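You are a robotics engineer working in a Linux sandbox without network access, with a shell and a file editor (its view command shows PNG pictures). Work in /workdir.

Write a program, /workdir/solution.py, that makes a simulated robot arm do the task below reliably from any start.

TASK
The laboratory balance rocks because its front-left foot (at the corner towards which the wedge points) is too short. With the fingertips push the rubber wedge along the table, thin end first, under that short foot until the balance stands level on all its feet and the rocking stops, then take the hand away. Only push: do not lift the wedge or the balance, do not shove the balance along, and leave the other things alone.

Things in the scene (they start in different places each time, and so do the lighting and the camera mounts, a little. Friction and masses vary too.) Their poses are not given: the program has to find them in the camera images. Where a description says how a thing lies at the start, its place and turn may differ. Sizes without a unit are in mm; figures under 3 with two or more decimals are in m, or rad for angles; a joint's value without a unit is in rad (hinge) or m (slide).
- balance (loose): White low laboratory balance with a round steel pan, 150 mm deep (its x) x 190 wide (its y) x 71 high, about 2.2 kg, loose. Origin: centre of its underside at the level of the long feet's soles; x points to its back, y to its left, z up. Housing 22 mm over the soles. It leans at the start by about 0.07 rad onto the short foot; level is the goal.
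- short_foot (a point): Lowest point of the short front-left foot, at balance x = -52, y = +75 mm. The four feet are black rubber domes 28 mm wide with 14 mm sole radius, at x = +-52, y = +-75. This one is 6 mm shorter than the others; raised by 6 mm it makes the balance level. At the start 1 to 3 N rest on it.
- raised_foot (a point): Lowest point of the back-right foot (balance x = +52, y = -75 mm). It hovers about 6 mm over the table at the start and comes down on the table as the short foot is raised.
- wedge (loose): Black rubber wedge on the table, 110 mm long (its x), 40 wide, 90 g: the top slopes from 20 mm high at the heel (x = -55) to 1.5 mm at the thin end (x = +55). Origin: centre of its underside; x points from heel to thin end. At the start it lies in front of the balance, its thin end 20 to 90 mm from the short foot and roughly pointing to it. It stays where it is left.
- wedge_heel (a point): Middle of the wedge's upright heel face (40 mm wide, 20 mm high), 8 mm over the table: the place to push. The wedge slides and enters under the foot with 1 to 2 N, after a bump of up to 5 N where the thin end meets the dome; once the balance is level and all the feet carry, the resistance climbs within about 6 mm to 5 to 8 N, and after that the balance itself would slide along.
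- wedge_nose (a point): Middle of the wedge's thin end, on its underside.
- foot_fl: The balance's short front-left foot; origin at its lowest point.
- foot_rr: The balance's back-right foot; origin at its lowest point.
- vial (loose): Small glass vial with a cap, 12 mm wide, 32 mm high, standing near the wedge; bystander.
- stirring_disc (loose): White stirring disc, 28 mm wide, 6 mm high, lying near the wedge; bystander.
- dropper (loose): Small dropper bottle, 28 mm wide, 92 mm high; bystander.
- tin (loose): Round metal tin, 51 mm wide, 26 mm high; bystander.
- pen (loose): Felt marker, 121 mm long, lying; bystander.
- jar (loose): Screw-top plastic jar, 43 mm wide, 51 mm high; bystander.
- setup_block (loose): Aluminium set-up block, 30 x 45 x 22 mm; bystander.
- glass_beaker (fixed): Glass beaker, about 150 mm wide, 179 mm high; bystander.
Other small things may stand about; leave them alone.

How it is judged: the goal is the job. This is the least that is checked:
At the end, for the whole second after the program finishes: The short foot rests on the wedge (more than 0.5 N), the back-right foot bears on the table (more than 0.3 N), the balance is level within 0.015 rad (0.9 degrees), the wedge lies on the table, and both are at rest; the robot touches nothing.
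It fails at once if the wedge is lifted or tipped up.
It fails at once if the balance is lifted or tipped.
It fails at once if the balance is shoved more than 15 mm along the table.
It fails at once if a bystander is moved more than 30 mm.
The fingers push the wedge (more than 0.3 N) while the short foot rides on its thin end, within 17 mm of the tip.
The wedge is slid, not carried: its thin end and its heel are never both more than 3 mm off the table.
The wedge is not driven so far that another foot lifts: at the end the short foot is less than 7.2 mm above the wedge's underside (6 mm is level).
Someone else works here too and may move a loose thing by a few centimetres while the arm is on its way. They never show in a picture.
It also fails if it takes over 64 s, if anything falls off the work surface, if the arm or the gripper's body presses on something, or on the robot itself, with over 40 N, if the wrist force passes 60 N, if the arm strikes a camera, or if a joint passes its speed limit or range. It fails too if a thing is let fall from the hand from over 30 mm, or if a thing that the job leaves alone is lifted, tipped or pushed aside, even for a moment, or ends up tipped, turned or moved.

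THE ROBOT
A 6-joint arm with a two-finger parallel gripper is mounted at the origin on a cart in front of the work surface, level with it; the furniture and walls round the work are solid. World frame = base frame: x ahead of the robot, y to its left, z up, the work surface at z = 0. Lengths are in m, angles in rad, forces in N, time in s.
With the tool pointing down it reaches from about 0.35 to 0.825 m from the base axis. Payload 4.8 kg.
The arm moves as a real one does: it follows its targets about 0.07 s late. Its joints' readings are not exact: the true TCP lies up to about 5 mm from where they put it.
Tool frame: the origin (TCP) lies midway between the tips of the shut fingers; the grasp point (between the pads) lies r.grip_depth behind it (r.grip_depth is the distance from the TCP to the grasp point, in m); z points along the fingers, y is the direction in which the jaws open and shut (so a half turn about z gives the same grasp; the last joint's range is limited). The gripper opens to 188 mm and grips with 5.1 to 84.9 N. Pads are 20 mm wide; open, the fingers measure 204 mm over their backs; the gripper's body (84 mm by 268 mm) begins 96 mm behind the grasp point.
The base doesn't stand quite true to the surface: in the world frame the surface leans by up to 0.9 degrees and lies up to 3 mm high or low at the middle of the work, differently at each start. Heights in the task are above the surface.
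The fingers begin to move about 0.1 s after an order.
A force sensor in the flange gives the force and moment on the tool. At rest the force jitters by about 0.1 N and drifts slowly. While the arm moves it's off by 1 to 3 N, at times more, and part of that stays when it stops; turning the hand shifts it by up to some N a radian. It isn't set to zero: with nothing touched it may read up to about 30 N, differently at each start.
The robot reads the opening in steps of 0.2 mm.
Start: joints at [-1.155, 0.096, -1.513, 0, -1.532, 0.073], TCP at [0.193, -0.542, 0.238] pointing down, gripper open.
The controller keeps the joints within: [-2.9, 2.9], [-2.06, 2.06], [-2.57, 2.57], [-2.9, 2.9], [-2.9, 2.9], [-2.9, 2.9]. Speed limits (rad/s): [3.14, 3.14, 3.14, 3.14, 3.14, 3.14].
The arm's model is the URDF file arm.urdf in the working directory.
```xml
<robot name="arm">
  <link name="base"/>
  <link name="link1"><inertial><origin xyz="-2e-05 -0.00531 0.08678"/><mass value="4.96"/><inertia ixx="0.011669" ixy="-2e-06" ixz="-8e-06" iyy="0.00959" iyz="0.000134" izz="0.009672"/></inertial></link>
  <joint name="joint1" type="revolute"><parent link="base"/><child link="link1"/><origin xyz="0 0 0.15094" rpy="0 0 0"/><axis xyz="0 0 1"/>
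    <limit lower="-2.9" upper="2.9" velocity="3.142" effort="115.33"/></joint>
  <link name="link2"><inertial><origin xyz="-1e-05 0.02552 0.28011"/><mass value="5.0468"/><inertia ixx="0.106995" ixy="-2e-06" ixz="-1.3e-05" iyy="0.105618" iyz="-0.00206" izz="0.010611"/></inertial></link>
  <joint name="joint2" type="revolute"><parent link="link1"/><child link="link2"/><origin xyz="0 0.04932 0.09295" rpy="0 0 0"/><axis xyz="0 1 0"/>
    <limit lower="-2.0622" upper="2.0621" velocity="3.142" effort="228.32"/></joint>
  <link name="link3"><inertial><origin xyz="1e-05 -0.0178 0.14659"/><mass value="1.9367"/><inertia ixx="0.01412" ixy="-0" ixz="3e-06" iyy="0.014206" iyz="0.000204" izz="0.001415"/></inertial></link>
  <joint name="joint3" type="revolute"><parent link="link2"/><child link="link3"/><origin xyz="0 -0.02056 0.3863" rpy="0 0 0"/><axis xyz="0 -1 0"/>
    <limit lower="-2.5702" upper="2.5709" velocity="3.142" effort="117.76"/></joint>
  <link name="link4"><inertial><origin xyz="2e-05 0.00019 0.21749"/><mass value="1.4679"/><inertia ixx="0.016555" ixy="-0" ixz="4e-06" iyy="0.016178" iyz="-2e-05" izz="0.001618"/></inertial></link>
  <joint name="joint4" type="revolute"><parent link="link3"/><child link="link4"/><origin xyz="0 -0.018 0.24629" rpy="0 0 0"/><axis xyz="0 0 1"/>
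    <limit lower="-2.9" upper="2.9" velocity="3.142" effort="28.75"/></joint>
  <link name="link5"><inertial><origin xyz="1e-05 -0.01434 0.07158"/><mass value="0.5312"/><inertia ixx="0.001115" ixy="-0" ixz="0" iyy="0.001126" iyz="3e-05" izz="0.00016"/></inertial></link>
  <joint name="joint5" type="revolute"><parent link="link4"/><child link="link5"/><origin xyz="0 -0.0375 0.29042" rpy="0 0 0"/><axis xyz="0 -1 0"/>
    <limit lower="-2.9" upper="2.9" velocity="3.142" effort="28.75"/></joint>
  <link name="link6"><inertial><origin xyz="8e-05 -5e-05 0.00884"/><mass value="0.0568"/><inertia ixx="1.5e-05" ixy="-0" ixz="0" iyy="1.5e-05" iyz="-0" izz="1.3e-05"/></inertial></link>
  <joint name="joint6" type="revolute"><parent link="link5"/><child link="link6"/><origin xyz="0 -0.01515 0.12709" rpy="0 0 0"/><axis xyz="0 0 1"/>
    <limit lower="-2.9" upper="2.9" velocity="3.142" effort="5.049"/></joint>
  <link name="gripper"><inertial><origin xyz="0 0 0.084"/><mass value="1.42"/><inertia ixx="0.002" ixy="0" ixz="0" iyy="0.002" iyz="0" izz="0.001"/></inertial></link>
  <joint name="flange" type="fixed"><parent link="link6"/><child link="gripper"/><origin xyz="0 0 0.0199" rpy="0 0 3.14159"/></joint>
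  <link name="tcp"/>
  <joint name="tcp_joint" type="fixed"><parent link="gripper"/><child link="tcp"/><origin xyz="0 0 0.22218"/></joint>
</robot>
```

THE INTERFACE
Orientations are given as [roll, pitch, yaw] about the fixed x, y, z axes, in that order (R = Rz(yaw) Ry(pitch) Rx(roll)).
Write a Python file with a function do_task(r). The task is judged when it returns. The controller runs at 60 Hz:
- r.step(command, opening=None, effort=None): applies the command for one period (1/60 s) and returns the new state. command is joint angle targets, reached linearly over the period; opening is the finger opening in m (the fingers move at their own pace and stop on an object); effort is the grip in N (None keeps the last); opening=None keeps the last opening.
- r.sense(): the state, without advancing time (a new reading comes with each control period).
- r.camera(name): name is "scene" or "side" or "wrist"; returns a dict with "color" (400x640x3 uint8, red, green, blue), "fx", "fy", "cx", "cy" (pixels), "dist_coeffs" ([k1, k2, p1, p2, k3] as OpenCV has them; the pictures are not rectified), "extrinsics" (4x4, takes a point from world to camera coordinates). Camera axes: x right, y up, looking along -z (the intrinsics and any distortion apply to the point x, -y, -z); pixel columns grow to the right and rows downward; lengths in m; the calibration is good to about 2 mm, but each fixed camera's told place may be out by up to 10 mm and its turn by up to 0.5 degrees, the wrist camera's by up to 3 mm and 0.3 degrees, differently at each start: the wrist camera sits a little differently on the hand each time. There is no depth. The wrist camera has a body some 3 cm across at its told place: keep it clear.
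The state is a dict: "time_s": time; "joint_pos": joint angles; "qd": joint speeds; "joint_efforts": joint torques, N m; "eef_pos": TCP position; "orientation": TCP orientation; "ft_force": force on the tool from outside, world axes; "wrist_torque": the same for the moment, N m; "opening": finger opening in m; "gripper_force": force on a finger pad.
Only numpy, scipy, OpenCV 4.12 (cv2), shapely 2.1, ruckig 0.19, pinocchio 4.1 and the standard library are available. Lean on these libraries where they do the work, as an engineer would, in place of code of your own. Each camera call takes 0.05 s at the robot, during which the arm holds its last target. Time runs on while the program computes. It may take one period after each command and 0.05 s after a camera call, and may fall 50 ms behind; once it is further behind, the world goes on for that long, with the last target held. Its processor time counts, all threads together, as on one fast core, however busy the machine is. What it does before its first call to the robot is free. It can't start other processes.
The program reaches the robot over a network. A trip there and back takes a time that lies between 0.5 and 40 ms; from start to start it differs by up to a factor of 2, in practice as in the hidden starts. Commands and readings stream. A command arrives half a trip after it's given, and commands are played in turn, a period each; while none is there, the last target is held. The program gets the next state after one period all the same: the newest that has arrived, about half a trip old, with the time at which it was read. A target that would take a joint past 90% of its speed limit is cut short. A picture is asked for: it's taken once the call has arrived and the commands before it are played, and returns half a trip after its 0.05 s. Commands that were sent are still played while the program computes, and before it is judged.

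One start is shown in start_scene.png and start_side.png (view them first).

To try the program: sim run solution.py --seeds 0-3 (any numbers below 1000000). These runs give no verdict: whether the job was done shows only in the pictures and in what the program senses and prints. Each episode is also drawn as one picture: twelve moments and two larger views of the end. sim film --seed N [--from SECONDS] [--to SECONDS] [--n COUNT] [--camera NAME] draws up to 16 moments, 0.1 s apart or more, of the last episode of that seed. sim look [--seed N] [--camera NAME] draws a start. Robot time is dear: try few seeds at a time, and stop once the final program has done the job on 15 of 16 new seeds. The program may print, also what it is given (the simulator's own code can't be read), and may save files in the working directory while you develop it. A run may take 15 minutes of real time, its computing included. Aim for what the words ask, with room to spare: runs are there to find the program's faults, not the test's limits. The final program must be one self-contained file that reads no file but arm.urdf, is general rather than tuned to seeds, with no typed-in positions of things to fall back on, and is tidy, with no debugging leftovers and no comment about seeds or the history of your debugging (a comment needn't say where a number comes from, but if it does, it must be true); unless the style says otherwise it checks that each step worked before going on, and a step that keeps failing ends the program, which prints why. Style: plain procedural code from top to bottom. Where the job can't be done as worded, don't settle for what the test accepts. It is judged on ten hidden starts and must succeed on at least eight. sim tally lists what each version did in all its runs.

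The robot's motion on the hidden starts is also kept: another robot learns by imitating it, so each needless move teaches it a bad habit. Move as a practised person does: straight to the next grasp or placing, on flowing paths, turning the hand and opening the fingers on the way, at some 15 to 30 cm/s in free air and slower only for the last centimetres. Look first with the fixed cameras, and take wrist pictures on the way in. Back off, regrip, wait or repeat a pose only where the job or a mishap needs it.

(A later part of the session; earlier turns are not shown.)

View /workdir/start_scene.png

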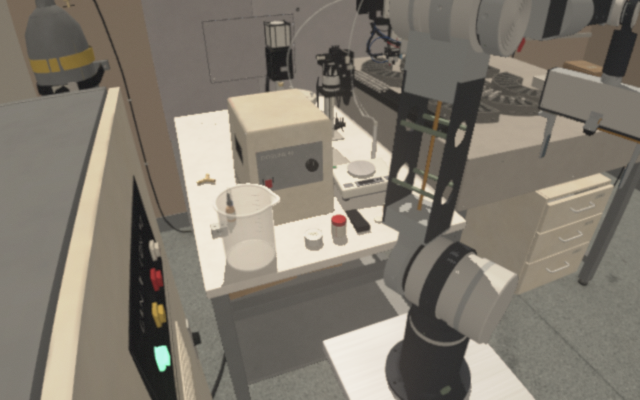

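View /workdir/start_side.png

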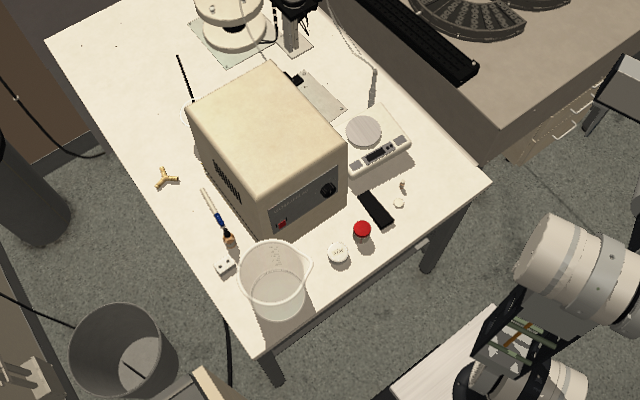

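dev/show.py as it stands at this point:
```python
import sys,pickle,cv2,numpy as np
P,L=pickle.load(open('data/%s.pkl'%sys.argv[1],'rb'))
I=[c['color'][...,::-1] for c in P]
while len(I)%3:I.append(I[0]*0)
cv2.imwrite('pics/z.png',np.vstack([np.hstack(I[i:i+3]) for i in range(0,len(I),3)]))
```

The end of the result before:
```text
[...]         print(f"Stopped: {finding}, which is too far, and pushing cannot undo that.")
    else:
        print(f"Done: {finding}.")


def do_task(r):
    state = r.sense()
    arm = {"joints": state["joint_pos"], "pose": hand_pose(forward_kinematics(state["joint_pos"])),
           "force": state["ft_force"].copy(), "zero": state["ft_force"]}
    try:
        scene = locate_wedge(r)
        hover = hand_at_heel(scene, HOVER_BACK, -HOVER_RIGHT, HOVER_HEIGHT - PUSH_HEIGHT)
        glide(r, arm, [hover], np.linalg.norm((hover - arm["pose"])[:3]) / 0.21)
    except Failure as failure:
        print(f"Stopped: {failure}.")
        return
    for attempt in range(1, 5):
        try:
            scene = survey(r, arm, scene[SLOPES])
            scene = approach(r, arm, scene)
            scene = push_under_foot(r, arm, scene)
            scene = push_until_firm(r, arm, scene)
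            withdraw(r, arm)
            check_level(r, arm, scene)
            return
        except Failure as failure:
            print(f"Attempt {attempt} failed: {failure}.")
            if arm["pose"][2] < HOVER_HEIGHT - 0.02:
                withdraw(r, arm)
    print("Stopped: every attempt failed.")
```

```bash
cd /workdir; sim run solution.py --seeds 1000-1003; sim run solution.py --seeds 1004-1007
```

```text
seed 1000: ran (9.62 s)
  peaks (forces smoothed over 0.04 s; joint_speed as a share of its limit): {'wrist_N': 8.38, 'joint_speed': 0.26}
  printed:
    Done: the balance leans by -0.003 rad with the wedge 24.7 mm under its foot.
seed 1001: ran (9.45 s)
  peaks (forces smoothed over 0.04 s; joint_speed as a share of its limit): {'wrist_N': 5.55, 'joint_speed': 0.15}
  printed:
    Done: the balance leans by -0.006 rad with the wedge 24.4 mm under its foot.
seed 1002: ran (9.36 s)
  peaks (forces smoothed over 0.04 s; joint_speed as a share of its limit): {'wrist_N': 7.47, 'joint_speed': 0.21}
  printed:
    Done: the balance leans by -0.001 rad with the wedge 24.3 mm under its foot.
seed 1003: ran (9.37 s)
  peaks (forces smoothed over 0.04 s; joint_speed as a share of its limit): {'wrist_N': 6.23, 'joint_speed': 0.14}
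  printed:
    Done: the balance leans by 0.005 rad with the wedge 24.0 mm under its foot.
seed 1000 drawn, picture: /workdir/pics/film_20_1000.png
seed 1001 drawn, picture: /workdir/pics/film_20_1001.png
seed 1002 drawn, picture: /workdir/pics/film_20_1002.png
seed 1003 drawn, picture: /workdir/pics/film_20_1003.png
4 run
seed 1004: ran (9.45 s)
  peaks (forces smoothed over 0.04 s; joint_speed as a share of its limit): {'wrist_N': 8.8, 'joint_speed': 0.21}
  printed:
    Done: the balance leans by 0.002 rad with the wedge 24.6 mm under its foot.
seed 1005: ran (9.61 s)
  peaks (forces smoothed over 0.04 s; joint_speed as a share of its limit): {'wrist_N': 10.4, 'joint_speed': 0.25}
  printed:
    Done: the balance leans by -0.009 rad with the wedge 23.5 mm under its foot.
seed 1006: ran (9.72 s)
  peaks (forces smoothed over 0.04 s; joint_speed as a share of its limit): {'wrist_N': 8.86, 'joint_speed': 0.19}
  printed:
    Done: the balance leans by -0.007 rad with the wedge 25.6 mm under its foot.
seed 1007: ran (9.62 s)
  peaks (forces smoothed over 0.04 s; joint_speed as a share of its limit): {'wrist_N': 5.37, 'joint_speed': 0.17}
  printed:
    Done: the balance leans by 0.001 rad with the wedge 25.0 mm under its foot.
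seed 1004 drawn, picture: /workdir/pics/film_24_1004.png
seed 1005 drawn, picture: /workdir/pics/film_24_1005.png
seed 1006 drawn, picture: /workdir/pics/film_24_1006.png
seed 1007 drawn, picture: /workdir/pics/film_24_1007.png
4 run
```

```bash
cd /workdir; cat > dev/ends.py <<'E'
import sys,subprocess,glob,cv2,numpy as np,os
T=[]
for s in sys.argv[1:]:
    f=subprocess.run(['sim','look','--seed',s,'--camera','side'],capture_output=True,text=True).stdout.split()[-1];a=cv2.imread(f);os.remove(f)
    b=cv2.imread(glob.glob('pics/film_*_%s.png'%s)[-1]);w=b[675:,:600];e=b[675:,600:]
    a=cv2.resize(a,None,fx=450/400,fy=450/400)[:,60:660]
    m=np.dstack([cv2.cvtColor(x,6) for x in (e,e,a)])
    cv2.putText(w,s,(250,30),0,.9,(0,0,255),2);T.append(np.hstack([w[40:340,:450].copy(),m[70:370,100:520]]));cv2.putText(T[-1],s,(300,25),0,.8,(0,0,255),2)
cv2.imwrite('pics/z.png',np.vstack([np.hstack(T[i:i+2]) for i in range(0,len(T),2)]))
E
python3 dev/ends.py $(seq 1000 1007)
```

View /workdir/pics/z.png

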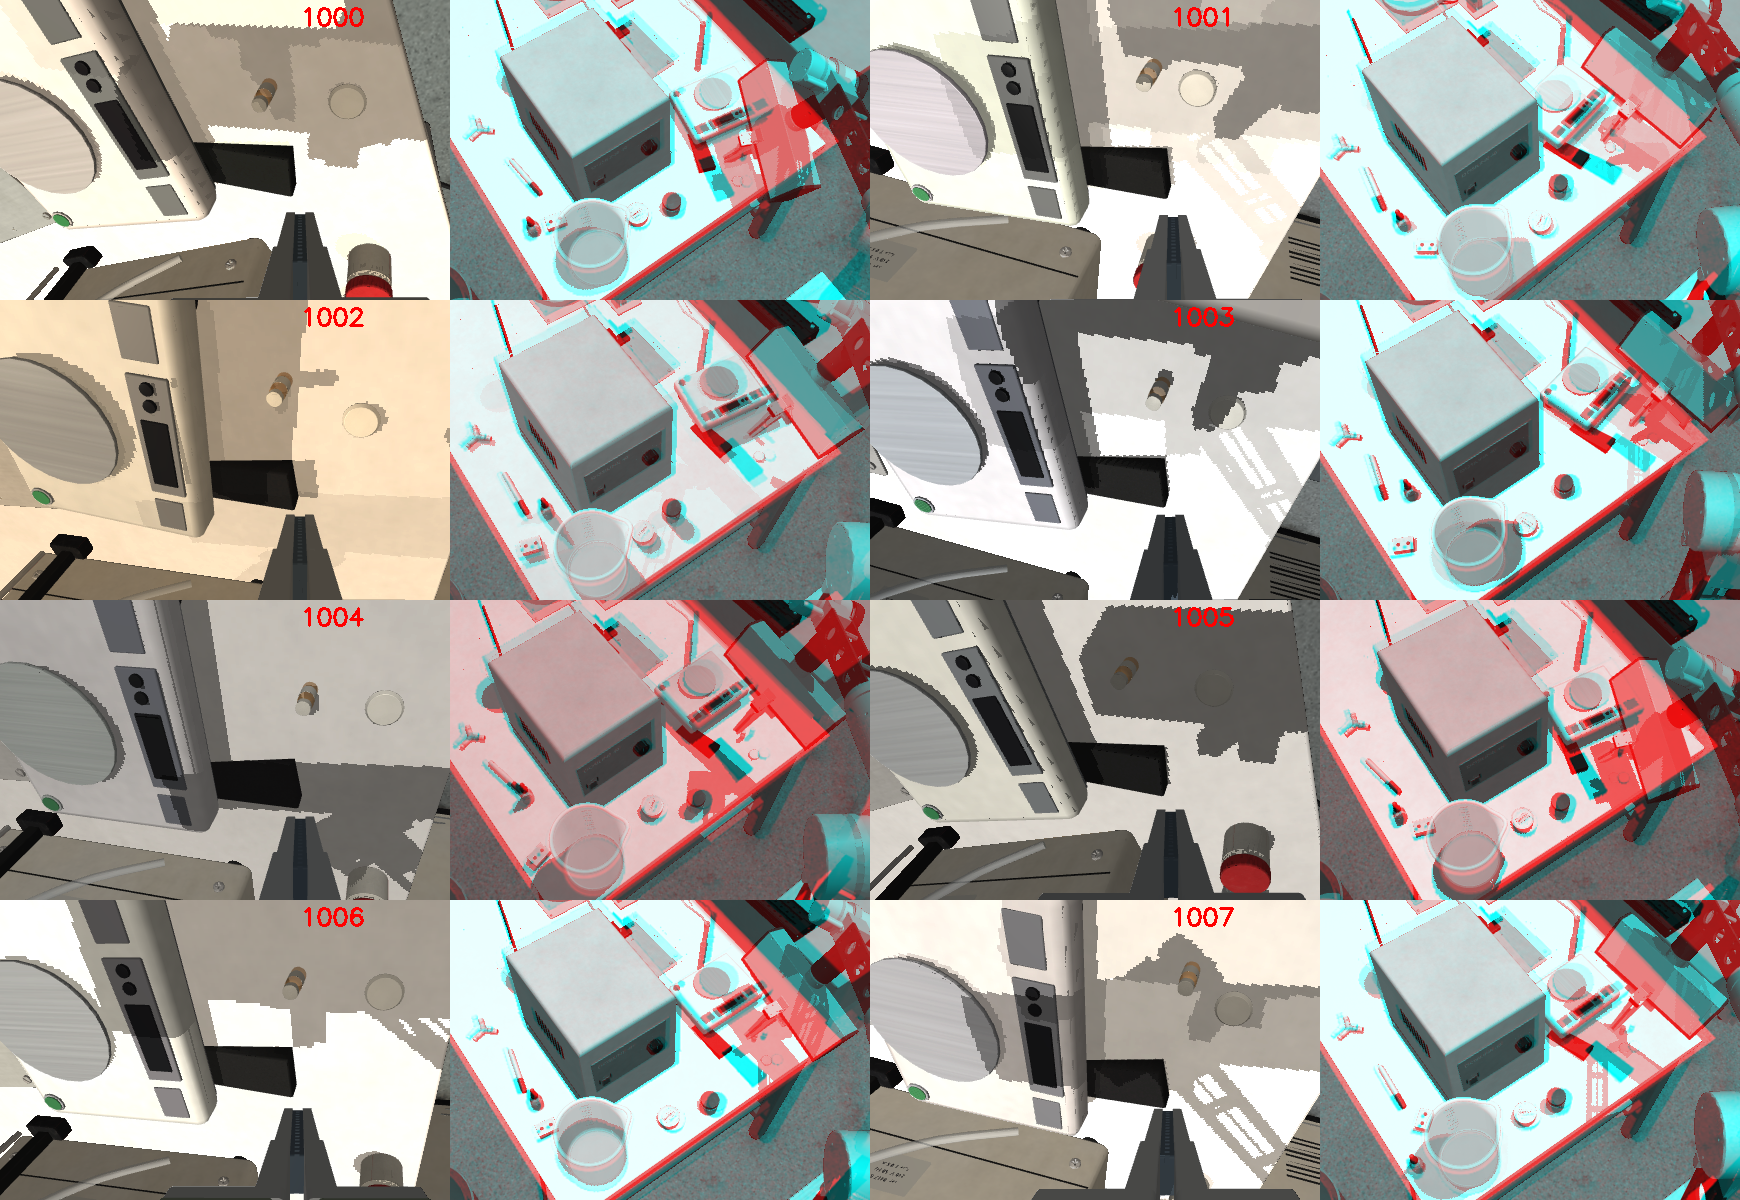

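```bash
cd /workdir; sim run solution.py --seeds 1008-1011 | grep -v drawn; sim run solution.py --seeds 1012-1015 | grep -v drawn; python3 dev/ends.py $(seq 1008 1015); sim tally
```

View /workdir/pics/z.png

```text
seed 1008: ran (9.47 s)
  peaks (forces smoothed over 0.04 s; joint_speed as a share of its limit): {'wrist_N': 7.84, 'joint_speed': 0.19}
  printed:
    Done: the balance leans by -0.006 rad with the wedge 24.2 mm under its foot.
seed 1009: ran (9.63 s)
  peaks (forces smoothed over 0.04 s; joint_speed as a share of its limit): {'wrist_N': 9.38, 'joint_speed': 0.21}
  printed:
    Done: the balance leans by -0.005 rad with the wedge 24.5 mm under its foot.
seed 1010: ran (9.64 s)
  peaks (forces smoothed over 0.04 s; joint_speed as a share of its limit): {'wrist_N': 7.28, 'joint_speed': 0.23}
  printed:
    Done: the balance leans by -0.009 rad with the wedge 24.5 mm under its foot.
seed 1011: ran (8.9 s)
  peaks (forces smoothed over 0.04 s; joint_speed as a share of its limit): {'wrist_N': 9.73, 'joint_speed': 0.23}
  printed:
    Done: the balance leans by -0.005 rad with the wedge 24.2 mm under its foot.
4 run
seed 1012: ran (9.87 s, 0.05 s of it while the program computed)
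  peaks (forces smoothed over 0.04 s; joint_speed as a share of its limit): {'wrist_N': 8.33, 'joint_speed': 0.27}
  printed:
    Done: the balance leans by 0.003 rad with the wedge 24.7 mm under its foot.
seed 1013: ran (9.75 s)
  peaks (forces smoothed over 0.04 s; joint_speed as a share of its limit): {'wrist_N': 10.62, 'joint_speed': 0.21}
  printed:
    Done: the balance leans by -0.012 rad with the wedge 24.4 mm under its foot.
seed 1014: ran (9.22 s, 0.05 s of it while the program computed)
  peaks (forces smoothed over 0.04 s; joint_speed as a share of its limit): {'wrist_N': 9.06, 'joint_speed': 0.17}
  printed:
    Done: the balance leans by 0.001 rad with the wedge 24.1 mm under its foot.
seed 1015: ran (9.43 s, 0.05 s of it while the program computed)
  peaks (forces smoothed over 0.04 s; joint_speed as a share of its limit): {'wrist_N': 11.14, 'joint_speed': 0.26}
  printed:
    Done: the balance leans by 0.001 rad with the wedge 23.2 mm under its foot.
4 run
version 1, dev/probe0.py: 1 runs, on seeds 0; peak wrist force 2 N, highest fall 0 mm, largest shift of a thing to be left alone 0 mm
version 2, dev/probe1.py: 1 runs, on seeds 18; peak wrist force 3 N, highest fall 0 mm, largest shift of a thing to be left alone 0 mm
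version 3, dev/rec.py: 1 runs, on seeds 18; peak wrist force 8 N, highest fall 0 mm, largest shift of a thing to be left alone 9 mm
version 4, dev/rec.py: 4 runs, on seeds 8,13,20,35; peak wrist force 11 N, highest fall 0 mm, largest shift of a thing to be left alone 5 mm
version 5, dev/rec.py: 6 runs, on seeds 1-4,35,126; peak wrist force 12 N, highest fall 0 mm, largest shift of a thing to be left alone 5 mm
version 6, dev/spoof.py: 1 runs, on seeds 5; peak wrist force 56 N, highest fall 0 mm, largest shift of a thing to be left alone 5 mm
version 7, dev/spoof.py: 1 runs, on seeds 6; peak wrist force 6 N, highest fall 0 mm, largest shift of a thing to be left alone 5 mm
version 8, dev/spoof.py: 1 runs, on seeds 5; peak wrist force 40 N, highest fall 0 mm, largest shift of a thing to be left alone 5 mm
version 9, solution.py as it stands: 16 runs, on seeds 1000-1015; peak wrist force 11 N, highest fall 0 mm, largest shift of a thing to be left alone 5 mm
```

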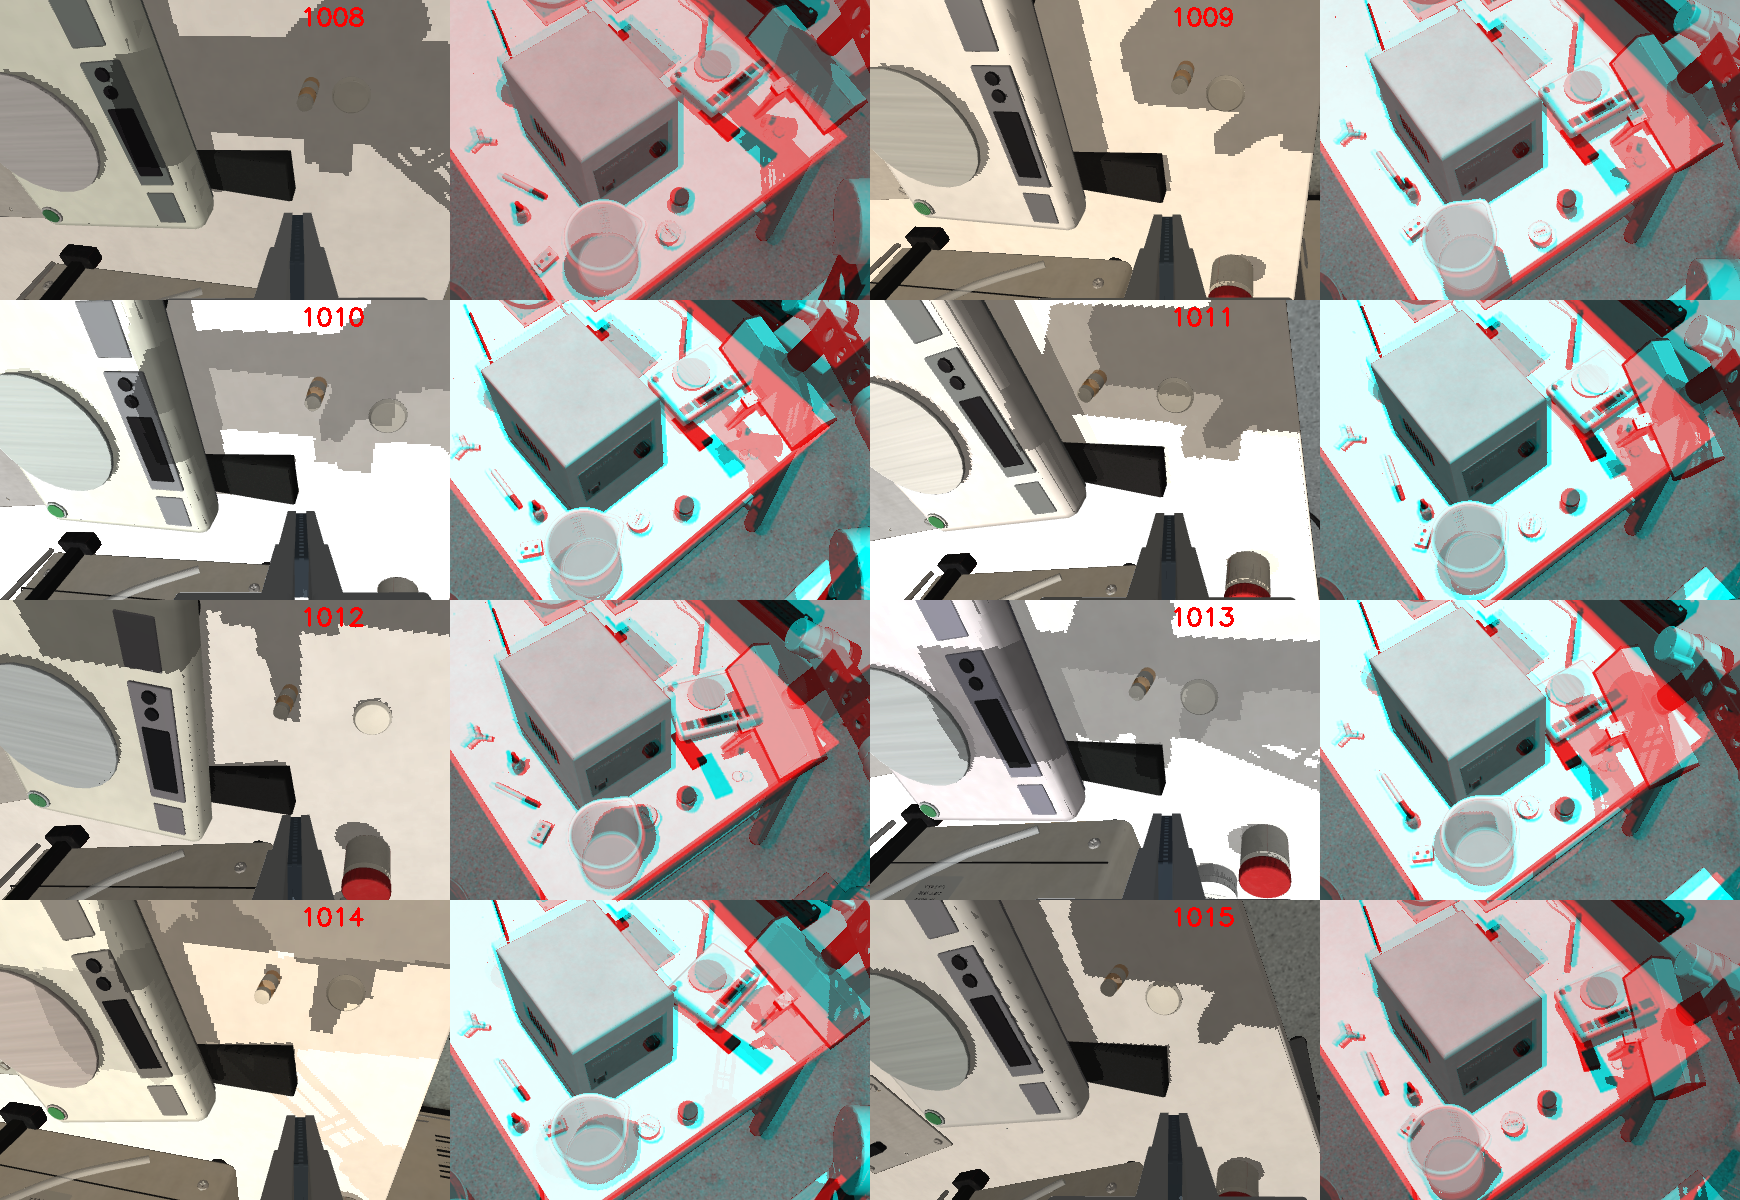

